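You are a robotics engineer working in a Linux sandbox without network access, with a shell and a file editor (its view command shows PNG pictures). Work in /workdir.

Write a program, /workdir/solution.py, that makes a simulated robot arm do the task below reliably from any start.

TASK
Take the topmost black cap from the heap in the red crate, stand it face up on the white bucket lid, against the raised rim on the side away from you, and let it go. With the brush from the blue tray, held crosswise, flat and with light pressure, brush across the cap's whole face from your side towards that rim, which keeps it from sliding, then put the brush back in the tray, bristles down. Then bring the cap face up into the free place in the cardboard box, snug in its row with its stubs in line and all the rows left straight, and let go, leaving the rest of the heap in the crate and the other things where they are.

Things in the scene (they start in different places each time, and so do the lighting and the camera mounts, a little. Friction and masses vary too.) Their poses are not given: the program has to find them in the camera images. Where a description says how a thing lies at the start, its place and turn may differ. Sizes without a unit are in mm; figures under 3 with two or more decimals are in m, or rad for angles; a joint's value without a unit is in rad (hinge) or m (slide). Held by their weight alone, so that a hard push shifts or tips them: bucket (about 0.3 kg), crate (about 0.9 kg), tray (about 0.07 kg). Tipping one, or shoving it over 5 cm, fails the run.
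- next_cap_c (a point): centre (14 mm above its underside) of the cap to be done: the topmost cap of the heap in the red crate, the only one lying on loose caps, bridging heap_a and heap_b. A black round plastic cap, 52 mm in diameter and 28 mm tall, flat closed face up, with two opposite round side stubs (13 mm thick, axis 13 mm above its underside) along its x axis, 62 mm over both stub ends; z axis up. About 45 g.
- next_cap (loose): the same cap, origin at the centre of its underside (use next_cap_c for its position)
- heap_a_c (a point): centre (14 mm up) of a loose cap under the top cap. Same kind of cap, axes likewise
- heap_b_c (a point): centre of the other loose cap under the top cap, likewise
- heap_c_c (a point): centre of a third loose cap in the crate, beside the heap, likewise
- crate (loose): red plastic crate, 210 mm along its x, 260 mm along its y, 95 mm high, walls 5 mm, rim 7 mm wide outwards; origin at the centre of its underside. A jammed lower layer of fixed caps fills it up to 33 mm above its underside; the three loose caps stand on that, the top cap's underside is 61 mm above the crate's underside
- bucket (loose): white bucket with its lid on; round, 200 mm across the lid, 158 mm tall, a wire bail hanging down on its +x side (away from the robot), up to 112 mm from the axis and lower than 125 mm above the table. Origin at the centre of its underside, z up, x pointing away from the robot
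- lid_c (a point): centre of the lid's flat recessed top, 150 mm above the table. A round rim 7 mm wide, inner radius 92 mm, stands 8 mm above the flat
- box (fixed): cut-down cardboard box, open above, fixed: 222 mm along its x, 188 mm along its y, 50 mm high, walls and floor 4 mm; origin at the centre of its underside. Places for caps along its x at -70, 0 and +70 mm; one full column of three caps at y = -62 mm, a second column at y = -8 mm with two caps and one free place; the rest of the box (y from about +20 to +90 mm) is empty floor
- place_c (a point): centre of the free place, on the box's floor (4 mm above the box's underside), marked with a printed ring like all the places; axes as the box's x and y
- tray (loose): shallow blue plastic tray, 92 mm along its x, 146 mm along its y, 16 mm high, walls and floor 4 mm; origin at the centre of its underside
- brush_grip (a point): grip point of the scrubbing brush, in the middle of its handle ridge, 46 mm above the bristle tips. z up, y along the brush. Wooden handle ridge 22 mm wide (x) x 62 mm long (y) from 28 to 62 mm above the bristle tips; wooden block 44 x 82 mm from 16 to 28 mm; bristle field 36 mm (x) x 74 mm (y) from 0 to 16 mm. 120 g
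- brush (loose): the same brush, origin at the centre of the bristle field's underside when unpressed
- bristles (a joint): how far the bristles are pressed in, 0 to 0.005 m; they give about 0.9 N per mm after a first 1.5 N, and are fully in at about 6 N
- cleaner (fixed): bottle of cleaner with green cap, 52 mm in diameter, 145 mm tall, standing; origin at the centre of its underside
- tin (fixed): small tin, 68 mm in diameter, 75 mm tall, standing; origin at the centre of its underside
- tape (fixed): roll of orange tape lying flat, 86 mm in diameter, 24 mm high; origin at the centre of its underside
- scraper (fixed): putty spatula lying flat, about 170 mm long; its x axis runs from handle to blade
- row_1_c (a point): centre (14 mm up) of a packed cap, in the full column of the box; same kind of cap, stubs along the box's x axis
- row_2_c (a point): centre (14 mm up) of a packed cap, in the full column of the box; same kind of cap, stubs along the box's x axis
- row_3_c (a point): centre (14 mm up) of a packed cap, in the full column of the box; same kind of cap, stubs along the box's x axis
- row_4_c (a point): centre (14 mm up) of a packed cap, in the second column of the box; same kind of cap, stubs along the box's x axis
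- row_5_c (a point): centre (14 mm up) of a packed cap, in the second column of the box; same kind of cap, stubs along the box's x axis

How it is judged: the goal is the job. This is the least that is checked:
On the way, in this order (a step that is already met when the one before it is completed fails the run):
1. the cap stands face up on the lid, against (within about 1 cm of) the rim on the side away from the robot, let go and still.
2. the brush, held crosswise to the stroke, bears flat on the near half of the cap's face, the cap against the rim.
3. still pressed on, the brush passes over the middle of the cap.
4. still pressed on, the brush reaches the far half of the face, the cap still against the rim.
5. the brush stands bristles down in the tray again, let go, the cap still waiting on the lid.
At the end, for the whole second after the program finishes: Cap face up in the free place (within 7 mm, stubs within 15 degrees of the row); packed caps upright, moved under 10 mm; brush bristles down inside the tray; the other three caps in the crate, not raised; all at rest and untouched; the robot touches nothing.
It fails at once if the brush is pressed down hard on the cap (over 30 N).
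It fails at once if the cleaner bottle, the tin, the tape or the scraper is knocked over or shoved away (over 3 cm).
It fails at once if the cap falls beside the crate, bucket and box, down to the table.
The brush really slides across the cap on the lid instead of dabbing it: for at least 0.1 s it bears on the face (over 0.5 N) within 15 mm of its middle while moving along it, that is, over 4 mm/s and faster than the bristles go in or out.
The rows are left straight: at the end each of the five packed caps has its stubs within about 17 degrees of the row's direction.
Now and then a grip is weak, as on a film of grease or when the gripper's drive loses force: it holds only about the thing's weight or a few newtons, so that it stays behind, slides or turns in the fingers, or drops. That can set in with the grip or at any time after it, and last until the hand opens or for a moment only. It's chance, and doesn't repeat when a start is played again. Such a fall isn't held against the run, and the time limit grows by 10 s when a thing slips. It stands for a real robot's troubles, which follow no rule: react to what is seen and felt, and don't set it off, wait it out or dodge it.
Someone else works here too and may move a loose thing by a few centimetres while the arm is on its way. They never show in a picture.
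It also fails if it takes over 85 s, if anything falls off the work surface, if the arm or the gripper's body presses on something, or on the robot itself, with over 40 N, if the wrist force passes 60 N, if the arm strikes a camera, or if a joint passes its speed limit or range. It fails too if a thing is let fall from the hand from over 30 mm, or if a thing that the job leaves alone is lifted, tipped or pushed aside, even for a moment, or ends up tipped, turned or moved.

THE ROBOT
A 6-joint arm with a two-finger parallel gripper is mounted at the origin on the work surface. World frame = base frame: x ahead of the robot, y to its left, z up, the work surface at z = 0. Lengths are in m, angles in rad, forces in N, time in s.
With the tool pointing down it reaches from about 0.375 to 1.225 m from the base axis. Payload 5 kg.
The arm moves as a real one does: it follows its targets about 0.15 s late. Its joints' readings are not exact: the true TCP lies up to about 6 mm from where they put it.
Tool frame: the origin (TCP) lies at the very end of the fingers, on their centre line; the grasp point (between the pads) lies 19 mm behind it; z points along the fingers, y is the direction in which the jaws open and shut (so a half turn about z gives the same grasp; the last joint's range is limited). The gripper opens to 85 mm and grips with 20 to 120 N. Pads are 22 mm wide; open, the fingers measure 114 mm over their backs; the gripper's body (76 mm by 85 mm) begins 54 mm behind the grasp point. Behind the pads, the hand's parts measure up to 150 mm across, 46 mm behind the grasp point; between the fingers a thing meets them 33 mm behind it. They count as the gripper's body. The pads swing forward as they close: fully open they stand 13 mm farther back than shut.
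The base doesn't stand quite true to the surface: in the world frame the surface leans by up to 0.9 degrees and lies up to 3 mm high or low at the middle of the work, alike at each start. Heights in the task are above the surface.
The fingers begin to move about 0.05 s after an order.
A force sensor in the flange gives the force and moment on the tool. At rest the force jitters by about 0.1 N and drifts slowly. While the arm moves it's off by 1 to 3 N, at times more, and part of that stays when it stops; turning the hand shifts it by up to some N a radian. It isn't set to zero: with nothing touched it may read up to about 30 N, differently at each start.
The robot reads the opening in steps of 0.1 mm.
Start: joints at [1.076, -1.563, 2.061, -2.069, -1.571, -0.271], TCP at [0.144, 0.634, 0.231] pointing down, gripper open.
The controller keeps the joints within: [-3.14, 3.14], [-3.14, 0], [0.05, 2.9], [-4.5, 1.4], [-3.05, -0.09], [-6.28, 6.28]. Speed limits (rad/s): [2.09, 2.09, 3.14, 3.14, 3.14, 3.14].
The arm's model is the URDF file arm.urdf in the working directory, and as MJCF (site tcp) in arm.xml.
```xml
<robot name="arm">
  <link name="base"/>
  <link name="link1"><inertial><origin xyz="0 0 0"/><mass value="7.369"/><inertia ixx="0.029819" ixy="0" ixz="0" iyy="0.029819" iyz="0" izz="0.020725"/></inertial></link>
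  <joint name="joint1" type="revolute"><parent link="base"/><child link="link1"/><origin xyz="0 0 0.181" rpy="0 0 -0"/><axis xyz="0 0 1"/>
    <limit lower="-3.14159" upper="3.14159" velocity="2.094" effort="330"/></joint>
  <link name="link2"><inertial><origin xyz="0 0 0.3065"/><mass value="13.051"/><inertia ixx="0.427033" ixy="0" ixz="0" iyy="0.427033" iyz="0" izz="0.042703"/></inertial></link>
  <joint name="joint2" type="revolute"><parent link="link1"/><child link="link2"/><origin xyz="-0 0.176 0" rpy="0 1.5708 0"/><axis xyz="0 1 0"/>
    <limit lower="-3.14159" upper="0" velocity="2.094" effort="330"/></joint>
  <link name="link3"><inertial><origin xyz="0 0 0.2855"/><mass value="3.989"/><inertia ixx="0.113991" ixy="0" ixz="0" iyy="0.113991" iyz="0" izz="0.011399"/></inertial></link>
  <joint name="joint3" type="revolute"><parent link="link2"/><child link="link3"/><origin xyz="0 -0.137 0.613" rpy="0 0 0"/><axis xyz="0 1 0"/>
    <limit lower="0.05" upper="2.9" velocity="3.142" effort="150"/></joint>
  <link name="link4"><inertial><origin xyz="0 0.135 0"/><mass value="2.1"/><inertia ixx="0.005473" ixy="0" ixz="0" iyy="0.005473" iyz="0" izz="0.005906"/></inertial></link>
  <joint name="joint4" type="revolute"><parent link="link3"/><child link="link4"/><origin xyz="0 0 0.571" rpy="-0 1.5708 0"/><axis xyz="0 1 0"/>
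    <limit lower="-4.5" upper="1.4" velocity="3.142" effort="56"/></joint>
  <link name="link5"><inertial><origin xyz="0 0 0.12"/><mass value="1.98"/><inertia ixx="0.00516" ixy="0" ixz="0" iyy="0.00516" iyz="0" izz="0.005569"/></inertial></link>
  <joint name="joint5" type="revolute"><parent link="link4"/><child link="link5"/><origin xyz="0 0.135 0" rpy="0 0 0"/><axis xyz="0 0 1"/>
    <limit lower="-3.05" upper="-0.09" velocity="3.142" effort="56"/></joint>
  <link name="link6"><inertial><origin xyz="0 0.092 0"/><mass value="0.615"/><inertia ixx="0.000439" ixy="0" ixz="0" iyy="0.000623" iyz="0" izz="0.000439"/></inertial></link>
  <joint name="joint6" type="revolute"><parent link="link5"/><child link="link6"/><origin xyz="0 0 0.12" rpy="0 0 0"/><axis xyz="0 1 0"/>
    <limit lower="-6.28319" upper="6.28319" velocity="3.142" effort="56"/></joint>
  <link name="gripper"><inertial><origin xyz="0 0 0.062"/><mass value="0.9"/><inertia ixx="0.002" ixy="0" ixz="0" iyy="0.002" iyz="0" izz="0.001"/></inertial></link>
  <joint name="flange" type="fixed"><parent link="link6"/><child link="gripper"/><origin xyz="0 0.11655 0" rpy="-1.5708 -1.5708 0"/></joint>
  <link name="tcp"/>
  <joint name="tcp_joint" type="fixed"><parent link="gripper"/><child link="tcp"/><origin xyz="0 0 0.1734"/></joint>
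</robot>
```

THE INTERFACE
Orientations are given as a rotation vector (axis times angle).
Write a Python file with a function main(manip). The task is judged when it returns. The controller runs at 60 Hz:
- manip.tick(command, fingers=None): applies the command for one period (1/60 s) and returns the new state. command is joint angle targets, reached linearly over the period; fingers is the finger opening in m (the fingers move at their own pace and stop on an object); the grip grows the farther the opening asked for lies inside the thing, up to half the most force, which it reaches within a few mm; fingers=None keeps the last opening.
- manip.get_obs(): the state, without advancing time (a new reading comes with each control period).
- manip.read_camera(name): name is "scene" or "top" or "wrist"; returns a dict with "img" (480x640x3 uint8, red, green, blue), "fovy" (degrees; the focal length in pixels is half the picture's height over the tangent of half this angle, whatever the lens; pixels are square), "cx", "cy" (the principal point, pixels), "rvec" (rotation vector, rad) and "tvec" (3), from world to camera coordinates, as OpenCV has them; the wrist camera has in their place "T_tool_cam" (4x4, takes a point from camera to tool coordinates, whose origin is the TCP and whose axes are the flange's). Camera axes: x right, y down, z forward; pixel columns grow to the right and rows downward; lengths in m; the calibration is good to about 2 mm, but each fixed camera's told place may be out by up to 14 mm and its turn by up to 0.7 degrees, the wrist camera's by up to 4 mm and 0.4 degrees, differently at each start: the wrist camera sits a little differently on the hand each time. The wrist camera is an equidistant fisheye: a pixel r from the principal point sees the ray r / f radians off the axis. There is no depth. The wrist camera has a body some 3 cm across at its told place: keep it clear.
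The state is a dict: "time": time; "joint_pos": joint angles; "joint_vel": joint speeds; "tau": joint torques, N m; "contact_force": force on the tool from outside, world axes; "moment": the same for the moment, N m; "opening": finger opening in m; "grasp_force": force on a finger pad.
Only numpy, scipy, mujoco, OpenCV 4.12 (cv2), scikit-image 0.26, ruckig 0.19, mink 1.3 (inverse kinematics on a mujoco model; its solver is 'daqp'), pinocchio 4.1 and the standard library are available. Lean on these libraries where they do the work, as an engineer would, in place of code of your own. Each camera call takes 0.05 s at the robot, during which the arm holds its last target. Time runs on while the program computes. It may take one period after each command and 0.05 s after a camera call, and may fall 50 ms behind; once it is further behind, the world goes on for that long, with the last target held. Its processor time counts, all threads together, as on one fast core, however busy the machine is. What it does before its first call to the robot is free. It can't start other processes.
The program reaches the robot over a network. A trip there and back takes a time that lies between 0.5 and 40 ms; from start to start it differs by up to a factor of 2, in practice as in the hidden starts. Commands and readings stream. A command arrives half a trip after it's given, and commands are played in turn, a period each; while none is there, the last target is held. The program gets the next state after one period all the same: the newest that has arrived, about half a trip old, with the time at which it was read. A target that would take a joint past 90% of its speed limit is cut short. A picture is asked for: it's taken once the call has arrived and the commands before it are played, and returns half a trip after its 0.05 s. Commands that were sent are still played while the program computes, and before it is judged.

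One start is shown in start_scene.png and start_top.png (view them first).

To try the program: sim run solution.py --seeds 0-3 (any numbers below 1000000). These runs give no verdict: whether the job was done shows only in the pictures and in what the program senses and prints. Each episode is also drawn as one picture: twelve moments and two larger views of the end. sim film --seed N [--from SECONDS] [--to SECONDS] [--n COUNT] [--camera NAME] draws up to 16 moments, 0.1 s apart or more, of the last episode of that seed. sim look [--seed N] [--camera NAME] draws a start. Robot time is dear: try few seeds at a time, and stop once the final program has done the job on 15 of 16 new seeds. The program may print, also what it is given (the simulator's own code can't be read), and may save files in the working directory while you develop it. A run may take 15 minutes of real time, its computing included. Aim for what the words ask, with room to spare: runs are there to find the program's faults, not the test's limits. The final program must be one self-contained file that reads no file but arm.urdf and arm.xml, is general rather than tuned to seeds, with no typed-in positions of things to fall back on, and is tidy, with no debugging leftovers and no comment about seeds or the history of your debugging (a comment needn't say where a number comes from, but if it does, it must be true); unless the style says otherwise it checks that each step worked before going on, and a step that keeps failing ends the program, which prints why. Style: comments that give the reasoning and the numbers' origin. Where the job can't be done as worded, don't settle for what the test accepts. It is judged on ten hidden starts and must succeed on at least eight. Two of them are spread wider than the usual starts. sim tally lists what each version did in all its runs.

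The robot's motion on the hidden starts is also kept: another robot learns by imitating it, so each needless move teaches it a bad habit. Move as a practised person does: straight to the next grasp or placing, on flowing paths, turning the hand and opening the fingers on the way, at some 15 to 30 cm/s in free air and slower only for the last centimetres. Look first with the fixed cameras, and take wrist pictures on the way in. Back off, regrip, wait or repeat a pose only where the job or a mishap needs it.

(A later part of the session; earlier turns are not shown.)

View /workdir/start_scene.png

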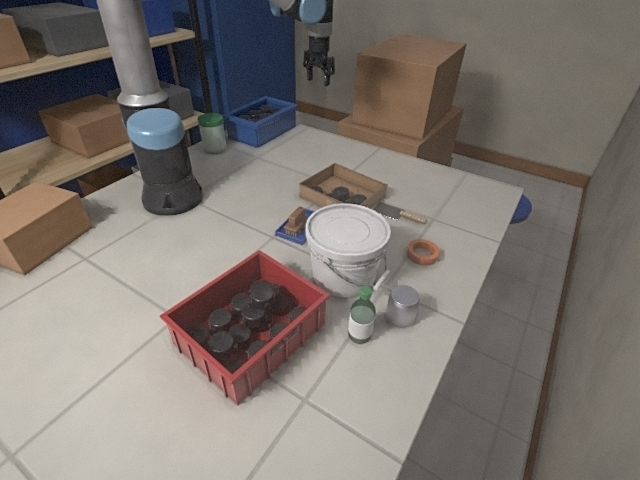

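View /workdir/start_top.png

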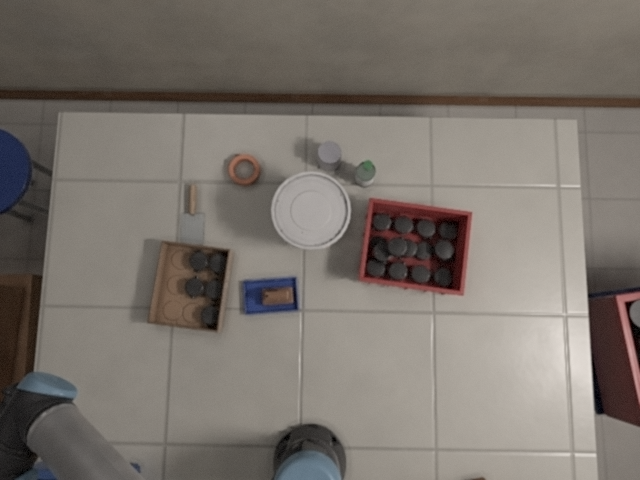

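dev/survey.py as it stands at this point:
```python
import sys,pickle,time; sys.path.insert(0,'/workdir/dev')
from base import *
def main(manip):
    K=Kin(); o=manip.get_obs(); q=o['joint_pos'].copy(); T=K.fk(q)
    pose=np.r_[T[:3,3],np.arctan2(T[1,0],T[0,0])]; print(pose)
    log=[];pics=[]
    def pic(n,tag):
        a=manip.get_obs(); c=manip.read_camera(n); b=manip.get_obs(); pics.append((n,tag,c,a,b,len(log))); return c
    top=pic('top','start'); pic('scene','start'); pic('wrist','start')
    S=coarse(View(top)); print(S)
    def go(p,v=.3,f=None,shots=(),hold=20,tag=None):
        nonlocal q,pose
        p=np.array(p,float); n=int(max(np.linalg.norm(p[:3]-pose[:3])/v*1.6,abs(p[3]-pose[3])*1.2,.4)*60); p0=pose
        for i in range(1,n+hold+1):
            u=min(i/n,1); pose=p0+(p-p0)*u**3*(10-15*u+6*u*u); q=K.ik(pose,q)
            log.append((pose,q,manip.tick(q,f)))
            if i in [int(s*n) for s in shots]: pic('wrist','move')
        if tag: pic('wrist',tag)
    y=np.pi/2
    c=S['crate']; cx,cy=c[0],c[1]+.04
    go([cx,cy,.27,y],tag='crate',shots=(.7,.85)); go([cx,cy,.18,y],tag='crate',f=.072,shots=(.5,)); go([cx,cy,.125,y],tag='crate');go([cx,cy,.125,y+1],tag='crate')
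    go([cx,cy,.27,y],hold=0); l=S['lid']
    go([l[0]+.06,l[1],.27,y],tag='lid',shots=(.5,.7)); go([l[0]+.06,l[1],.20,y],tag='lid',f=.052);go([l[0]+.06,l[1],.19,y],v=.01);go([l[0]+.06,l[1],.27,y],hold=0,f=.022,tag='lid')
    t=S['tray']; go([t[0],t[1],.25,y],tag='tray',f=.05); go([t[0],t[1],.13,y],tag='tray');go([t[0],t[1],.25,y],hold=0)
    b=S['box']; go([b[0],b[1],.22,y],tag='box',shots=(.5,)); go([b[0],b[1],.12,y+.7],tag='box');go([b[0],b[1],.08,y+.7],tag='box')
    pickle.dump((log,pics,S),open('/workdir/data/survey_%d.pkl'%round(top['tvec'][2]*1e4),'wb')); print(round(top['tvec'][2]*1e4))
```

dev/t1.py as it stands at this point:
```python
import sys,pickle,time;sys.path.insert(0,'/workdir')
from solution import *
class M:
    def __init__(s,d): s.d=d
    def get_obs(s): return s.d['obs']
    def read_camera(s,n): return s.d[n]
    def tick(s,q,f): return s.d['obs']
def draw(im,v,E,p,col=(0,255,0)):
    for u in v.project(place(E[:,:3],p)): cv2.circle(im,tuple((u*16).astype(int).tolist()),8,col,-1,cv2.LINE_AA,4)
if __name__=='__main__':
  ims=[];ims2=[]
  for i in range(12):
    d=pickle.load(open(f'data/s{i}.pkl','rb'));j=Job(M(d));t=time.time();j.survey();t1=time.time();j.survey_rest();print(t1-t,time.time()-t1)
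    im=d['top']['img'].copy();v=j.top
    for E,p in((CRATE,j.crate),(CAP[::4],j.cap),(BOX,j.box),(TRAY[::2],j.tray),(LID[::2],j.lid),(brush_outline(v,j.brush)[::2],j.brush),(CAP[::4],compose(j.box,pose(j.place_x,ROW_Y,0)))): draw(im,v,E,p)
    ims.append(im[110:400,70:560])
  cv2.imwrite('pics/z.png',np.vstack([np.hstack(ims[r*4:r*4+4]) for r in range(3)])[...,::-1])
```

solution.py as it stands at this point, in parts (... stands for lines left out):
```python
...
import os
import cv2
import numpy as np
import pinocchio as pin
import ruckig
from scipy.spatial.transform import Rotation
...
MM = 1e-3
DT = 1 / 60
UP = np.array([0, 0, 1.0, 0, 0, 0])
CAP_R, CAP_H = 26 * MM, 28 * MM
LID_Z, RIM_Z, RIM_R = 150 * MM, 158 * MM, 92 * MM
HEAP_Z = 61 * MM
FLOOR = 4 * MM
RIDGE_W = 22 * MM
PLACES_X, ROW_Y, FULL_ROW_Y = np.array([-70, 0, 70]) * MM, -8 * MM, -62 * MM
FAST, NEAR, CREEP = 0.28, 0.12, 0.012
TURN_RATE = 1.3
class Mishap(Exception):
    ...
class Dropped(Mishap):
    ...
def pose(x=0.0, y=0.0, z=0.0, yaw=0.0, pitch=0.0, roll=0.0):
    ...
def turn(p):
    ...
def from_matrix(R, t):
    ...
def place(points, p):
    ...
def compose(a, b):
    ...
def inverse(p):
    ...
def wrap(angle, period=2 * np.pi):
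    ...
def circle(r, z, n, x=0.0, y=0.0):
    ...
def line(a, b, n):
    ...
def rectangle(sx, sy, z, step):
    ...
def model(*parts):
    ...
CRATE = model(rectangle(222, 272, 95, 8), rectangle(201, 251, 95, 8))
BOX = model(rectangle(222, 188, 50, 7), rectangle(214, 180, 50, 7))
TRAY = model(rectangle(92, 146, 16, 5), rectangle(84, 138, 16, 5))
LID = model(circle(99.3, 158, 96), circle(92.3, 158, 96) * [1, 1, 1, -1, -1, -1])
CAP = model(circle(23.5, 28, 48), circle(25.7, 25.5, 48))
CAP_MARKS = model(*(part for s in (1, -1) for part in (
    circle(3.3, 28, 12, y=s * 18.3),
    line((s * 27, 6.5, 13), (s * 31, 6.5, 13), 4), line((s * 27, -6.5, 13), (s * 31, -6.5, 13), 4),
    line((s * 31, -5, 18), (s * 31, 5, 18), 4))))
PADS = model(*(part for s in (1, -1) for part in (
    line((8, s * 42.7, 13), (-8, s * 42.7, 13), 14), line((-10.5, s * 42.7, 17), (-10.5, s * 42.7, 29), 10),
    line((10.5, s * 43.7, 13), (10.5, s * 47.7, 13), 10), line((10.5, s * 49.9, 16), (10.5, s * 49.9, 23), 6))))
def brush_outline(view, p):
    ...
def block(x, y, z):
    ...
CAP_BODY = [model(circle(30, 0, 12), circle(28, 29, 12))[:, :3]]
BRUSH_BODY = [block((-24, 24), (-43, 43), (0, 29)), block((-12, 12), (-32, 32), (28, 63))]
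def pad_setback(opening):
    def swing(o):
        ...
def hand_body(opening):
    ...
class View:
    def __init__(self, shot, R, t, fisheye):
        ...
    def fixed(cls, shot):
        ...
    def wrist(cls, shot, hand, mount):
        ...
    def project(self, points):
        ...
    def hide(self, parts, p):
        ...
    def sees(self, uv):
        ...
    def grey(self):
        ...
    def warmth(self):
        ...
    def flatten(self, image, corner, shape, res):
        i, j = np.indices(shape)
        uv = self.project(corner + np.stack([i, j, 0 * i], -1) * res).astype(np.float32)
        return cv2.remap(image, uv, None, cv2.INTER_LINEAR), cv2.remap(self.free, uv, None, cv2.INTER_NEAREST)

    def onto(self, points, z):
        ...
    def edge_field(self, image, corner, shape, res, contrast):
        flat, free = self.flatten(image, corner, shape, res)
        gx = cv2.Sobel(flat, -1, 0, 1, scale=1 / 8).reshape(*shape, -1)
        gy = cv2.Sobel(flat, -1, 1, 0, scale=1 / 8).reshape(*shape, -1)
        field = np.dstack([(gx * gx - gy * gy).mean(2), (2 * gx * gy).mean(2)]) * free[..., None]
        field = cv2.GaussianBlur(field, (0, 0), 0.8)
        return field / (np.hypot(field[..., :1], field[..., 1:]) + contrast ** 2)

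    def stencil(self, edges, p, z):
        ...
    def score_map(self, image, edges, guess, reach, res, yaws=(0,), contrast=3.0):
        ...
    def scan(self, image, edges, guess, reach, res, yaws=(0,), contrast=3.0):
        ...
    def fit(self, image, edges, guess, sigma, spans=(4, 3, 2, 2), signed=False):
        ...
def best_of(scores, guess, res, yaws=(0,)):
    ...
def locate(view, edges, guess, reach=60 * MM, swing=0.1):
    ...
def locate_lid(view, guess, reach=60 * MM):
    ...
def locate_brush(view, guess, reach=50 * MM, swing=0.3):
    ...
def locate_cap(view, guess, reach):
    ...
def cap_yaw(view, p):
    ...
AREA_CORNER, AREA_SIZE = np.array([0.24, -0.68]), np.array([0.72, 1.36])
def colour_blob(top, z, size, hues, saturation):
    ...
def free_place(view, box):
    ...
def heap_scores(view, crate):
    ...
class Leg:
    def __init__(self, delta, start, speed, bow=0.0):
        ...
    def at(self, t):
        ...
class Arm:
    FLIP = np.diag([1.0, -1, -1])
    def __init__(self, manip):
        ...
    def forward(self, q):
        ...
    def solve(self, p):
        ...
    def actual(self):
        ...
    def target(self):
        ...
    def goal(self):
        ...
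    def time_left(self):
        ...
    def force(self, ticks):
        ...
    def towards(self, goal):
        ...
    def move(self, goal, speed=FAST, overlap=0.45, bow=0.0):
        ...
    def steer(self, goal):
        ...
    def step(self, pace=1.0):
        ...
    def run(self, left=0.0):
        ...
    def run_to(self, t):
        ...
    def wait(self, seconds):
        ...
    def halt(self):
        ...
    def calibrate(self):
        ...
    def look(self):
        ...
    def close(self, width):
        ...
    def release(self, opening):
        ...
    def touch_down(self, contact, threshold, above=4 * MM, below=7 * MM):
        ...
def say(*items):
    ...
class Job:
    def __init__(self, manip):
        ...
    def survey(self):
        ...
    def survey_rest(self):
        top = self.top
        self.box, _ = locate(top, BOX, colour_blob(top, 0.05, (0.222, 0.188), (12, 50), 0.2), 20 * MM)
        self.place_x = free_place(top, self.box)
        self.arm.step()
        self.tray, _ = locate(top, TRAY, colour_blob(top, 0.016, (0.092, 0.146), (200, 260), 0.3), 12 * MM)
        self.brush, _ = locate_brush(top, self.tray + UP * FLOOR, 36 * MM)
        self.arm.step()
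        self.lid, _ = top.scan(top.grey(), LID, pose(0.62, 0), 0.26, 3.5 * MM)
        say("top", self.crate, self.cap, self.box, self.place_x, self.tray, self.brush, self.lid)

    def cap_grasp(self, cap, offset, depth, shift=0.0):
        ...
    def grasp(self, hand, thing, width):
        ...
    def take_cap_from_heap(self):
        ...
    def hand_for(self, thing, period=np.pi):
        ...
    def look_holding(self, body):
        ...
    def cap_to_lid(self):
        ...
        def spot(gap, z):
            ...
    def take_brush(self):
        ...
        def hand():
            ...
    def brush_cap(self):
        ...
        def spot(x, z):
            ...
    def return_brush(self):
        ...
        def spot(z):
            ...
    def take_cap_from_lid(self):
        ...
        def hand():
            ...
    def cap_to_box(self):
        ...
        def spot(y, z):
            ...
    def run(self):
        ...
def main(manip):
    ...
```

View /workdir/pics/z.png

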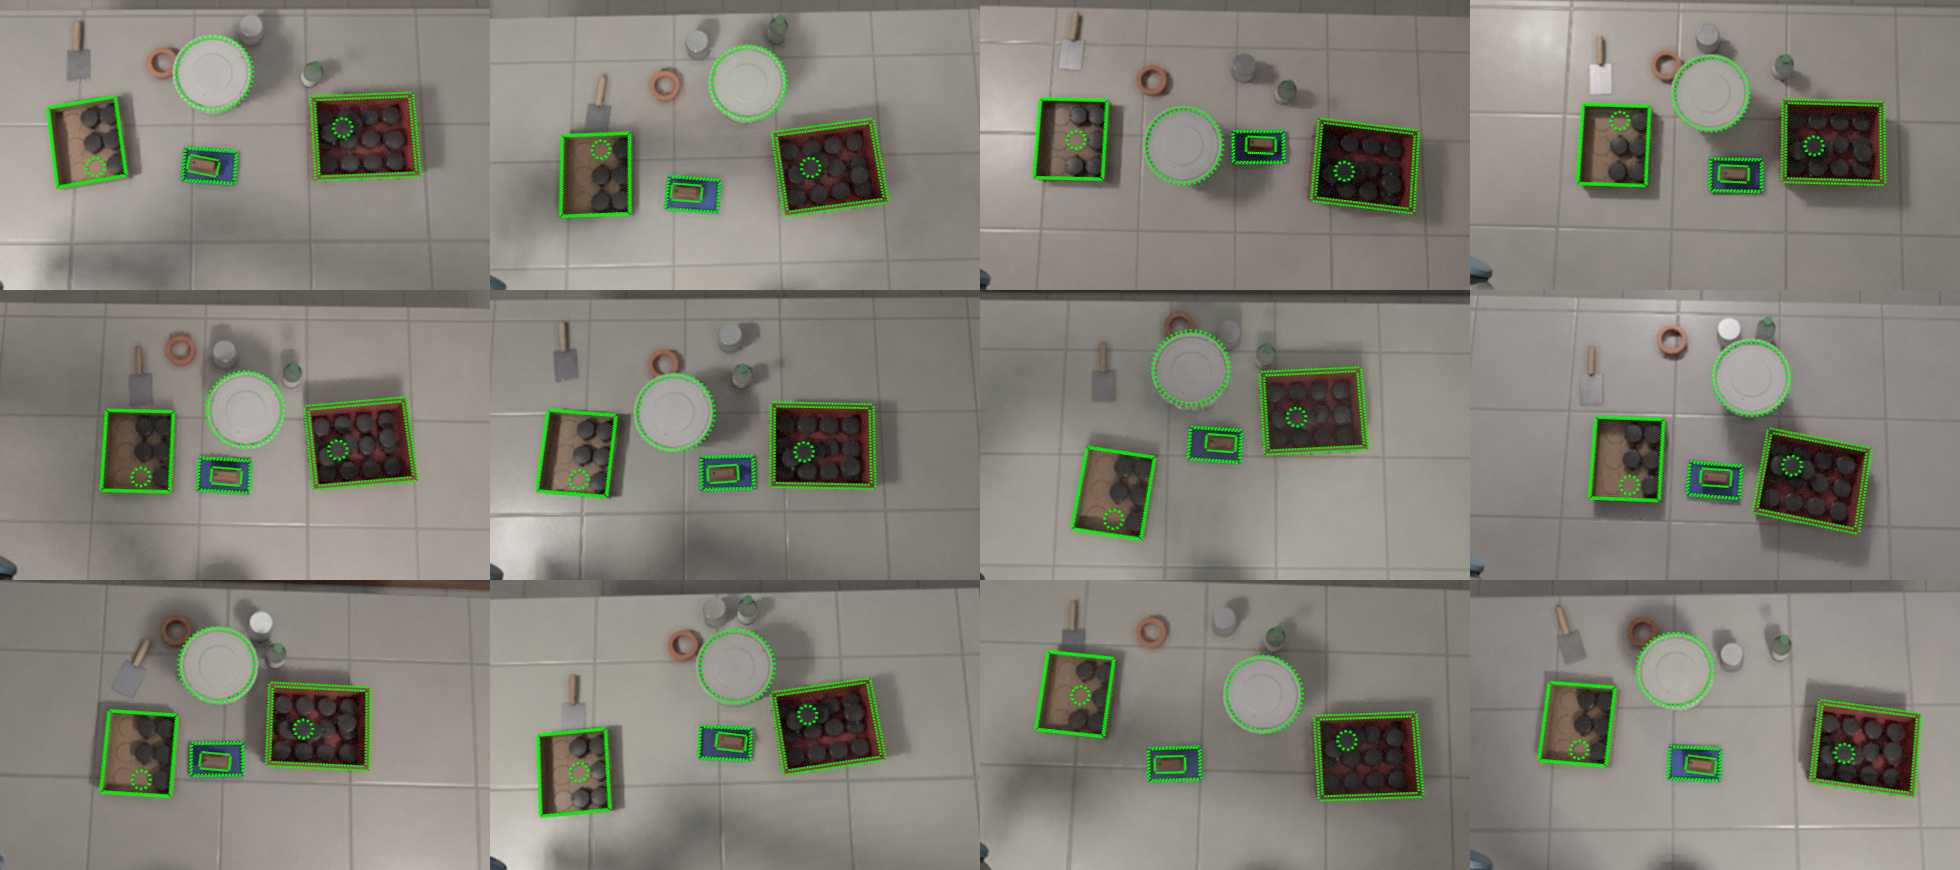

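```bash
cd /workdir; python3 - <<'E'
s=open('solution.py').read()
s=s.replace('''        i, j = np.indices(shape)
        uv = self.project(corner + np.stack([i, j, 0 * i], -1) * res).astype(np.float32)
''','''        i, j = (np.indices((shape[0] // 4 + 3, shape[1] // 4 + 3)) - 1) * 4 + 1.5
        uv = self.project(corner + np.stack([i, j, 0 * i], -1) * res).astype(np.float32)
        uv = cv2.resize(uv, None, fx=4, fy=4)[4:4 + shape[0], 4:4 + shape[1]]
''')
s=s.replace('''        gx = cv2.Sobel(flat, -1, 0, 1, scale=1 / 8).reshape(*shape, -1)
        gy = cv2.Sobel(flat, -1, 1, 0, scale=1 / 8).reshape(*shape, -1)
        field = np.dstack([(gx * gx - gy * gy).mean(2), (2 * gx * gy).mean(2)]) * free[..., None]
        field = cv2.GaussianBlur(field, (0, 0), 0.8)
        return field / (np.hypot(field[..., :1], field[..., 1:]) + contrast ** 2)
''','''        gx, gy = cv2.Sobel(flat, -1, 0, 1, scale=1 / 8), cv2.Sobel(flat, -1, 1, 0, scale=1 / 8)
        a, b = gx * gx - gy * gy, 2 * gx * gy
        if flat.ndim == 3:
            a, b = (cv2.cvtColor(c, cv2.COLOR_RGB2GRAY) for c in (a, b))
        a, b = (cv2.GaussianBlur(c * free, (0, 0), 0.8) for c in (a, b))
        norm = cv2.magnitude(a, b) + contrast ** 2
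        return cv2.merge([a / norm, b / norm])
''')
s=s.replace('''        self.lid, _ = top.scan(top.grey(), LID, pose(0.62, 0), 0.26, 3.5 * MM)
''','''        self.lid, _ = top.scan(top.grey(), LID, pose(*AREA_CORNER + AREA_SIZE / 2), 0.3, 3.5 * MM)
        self.lid, _ = top.fit(top.grey(), LID, self.lid, pose(0.02, 0.02), (4, 3, 2), signed=True)
''')
open('solution.py','w').write(s)
E
cat > dev/t2.py <<'E'
import sys;sys.path.insert(0,'/workdir/dev')
from t1 import *
import cProfile,pstats
d=pickle.load(open(f'data/s1.pkl','rb'));j=Job(M(d));j.survey();j.survey_rest()
pr=cProfile.Profile();pr.enable();j.survey();j.survey_rest();pr.disable();pstats.Stats(pr).sort_stats('tottime').print_stats(12)
import solution
for n in (14048,14138):
    log,pics,S=pickle.load(open(f'data/survey_{n}.pkl','rb'))
    d=pickle.load(open(f'data/s{5 if n==14048 else 6}.pkl','rb'));j=Job(M(d));j.survey();j.survey_rest()
    W=[p for p in pics if p[0]=='wrist' and p[1]!='start']
    def V(i):
        p=W[i];h=j.arm.forward(p[3]['joint_pos']);v=View.wrist(p[2],h,j.arm.mount);v.hide(hand_body(p[3]['opening']),h);return v
    ims=[]
    def show(v,*it):
        im=(v.rgb*(.6+.4*v.free[...,None])+40*(1-v.free[...,None])).astype('u1')
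        for E,p in it: draw(im,v,E,p)
        ims.append(im)
    for i in (2,4,5):
        t=time.time();v=V(i);c,q=locate(v,CRATE,j.crate,.06,.05);t1=time.time();cap,s=locate_cap(v,compose(c,compose(inverse(j.crate),j.cap)),.045);say(c,q,cap,s,cap_yaw(v,cap)[1],t1-t,time.time()-t1)
    show(v,(CRATE,c),(CAP,cap),(CAP_MARKS,cap))
    for i in (9,10):
        t=time.time();v=V(i);c,q=locate_lid(v,j.lid);say(c,q,time.time()-t)
    show(v,(LID,c))
    for i in (12,13):
        t=time.time();v=V(i);c,q=locate(v,TRAY,j.tray);t1=time.time();b,qb=locate_brush(v,compose(c,compose(inverse(j.tray),j.brush)),.03);say(c,q,b,qb,t1-t,time.time()-t1)
    show(v,(TRAY,c),(brush_outline(v,b),b))
    v=V(15);c,q=locate(v,BOX,j.box)
    for x,y in((-.07,-.062),(0,-.062),(.07,-.062),(0,-.008),(.07,-.008)):
        cap,s=locate_cap(v,compose(c,pose(x,y,.004)),.008);say(compose(inverse(c),cap),s)
    cv2.imwrite(f'pics/z{n}.png',np.hstack(ims)[...,::-1])
cv2.imwrite('pics/z.png',np.vstack([cv2.imread(f'pics/z{n}.png') for n in (14048,14138)]))
E
python3 dev/t2.py
```

View /workdir/pics/z.png

```text
mount [-2.2  2.4  1.3  2.   0.   0. ] 0.975
top [ 467.9 -238.9    0.     6.5] [ 467.9 -190.9   61.    96.5] [465.  385.5   0.    0.9] 0.07 [407.1 125.4   0.   -5.2] [411.3 141.9   4.   -5.5] [683.4 -27.6   0.    0. ]
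mount [-2.2  2.4  1.3  2.   0.   0. ] 0.975
top [ 467.9 -238.9    0.     6.5] [ 467.9 -190.9   61.    96.5] [465.  385.5   0.    0.9] 0.07 [407.1 125.4   0.   -5.2] [411.3 141.9   4.   -5.5] [683.4 -27.6   0.    0. ]
         13961 function calls (13931 primitive calls) in 0.514 seconds

   Ordered by: internal time
   List reduced from 226 to 12 due to restriction <12>

   ncalls  tottime  percall  cumtime  percall filename:lineno(function)
       26    0.293    0.011    0.293    0.011 {matchTemplate}
       19    0.070    0.004    0.070    0.004 {GaussianBlur}
      225    0.023    0.000    0.023    0.000 {method 'astype' of 'numpy.ndarray' objects}
        8    0.021    0.003    0.059    0.007 /workdir/solution.py:225(fit)
       65    0.014    0.000    0.014    0.000 {remap}
        3    0.007    0.002    0.020    0.007 /workdir/solution.py:310(colour_blob)
      188    0.007    0.000    0.007    0.000 /workdir/solution.py:161(project)
        2    0.005    0.003    0.005    0.003 /workdir/solution.py:179(warmth)
      247    0.005    0.000    0.005    0.000 {method 'reduce' of 'numpy.ufunc' objects}
        8    0.005    0.001    0.322    0.040 /workdir/solution.py:208(score_map)
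      234    0.004    0.000    0.006    0.000 /workdir/solution.py:49(place)


mount [ 2.1 -1.2 -1.1 -0.2  0.   0. ] 0.9875
top [ 499.  -245.1    0.    -2.3] [ 483.  -197.1   61.    87.7] [496.4 406.1   0.   -5.9] -0.07 [436.8  -1.3   0.   -0. ] [433.1  16.9   4.    2.8] [583.3 138.    0.    0. ]
[ 506.9 -243.6   -1.5   -1. ] 0.97 [ 489.6 -195.6   59.4   76. ] 0.86 0.15 0.06 0.05
[ 506.8 -244.    -1.3   -1. ] 1.0 [ 491.  -196.2   59.6   78. ] 0.87 0.17 0.06 0.07
[ 506.7 -244.3   -1.1   -1. ] 1.0 [ 491.1 -196.5   59.8   78. ] 0.86 0.13 0.08 0.07
[585.5 144.2  -0.    0. ] 0.97 0.05
[ 5.856e+02  1.439e+02 -3.000e-01  0.000e+00] 0.83 0.04
[440.   11.4   0.6   1.6] 0.93 [436.7  21.    4.7   3.9] 1.0 0.11 0.08
[4.402e+02 1.070e+01 4.000e-01 1.600e+00] 0.89 [436.7  20.3   4.1   3.8] 1.0 0.11 0.08
[ -68.5  -60.7    4.  -177.4] 0.73
[ -1.4 -61.    4.  178.6] 0.82
[ 69.5 -59.6   4.1 178.6] 0.75
[  -1.2   -5.2    4.1 -179.4] 0.74
[  68.7   -6.3    3.9 -179.4] 0.78
mount [-0.9 -1.5  3.4  2.7  0.   0. ] 0.975
top [ 612.9 -260.2    0.     3.8] [ 594.9 -216.2   61.    93.8] [388.8 266.7   0.   -7.5] -0.07 [ 5.253e+02 -1.000e-01  0.000e+00 -3.000e+00] [528.8 -16.4   4.   -3.5] [699.2  63.4   0.    0. ]
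[ 617.5 -251.3   -2.     4.3] 0.98 [ 600.  -204.1   58.9   84. ] 0.77 0.03 0.06 0.05
[ 617.5 -251.5   -1.7    4.3] 1.0 [ 600.6 -204.5   59.2   90. ] 0.79 0.07 0.06 0.05
[ 617.5 -251.6   -1.6    4.3] 1.0 [ 600.8 -204.9   59.    88. ] 0.86 0.12 0.06 0.04
[7.047e+02 7.240e+01 3.000e-01 0.000e+00] 0.78 0.03
[ 7.052e+02  7.220e+01 -3.000e-01  0.000e+00] 0.64 0.03
[ 5.303e+02  1.030e+01 -4.000e-01 -2.300e+00] 0.89 [533.5  -6.1   3.8  -3. ] 1.0 0.09 0.06
[530.6  10.   -0.7  -2.4] 0.84 [533.7  -6.6   3.6  -3.1] 1.0 0.07 0.07
[-69.3 -60.9   3.9 176.9] 0.78
[ -0.5 -58.9   4.    6.9] 0.69
[  69.6  -58.6    3.9 -175.1] 0.66
[   0.3   -5.3    4.  -179.1] 0.77
[ 69.1  -6.1   4.  178.9] 0.72
```

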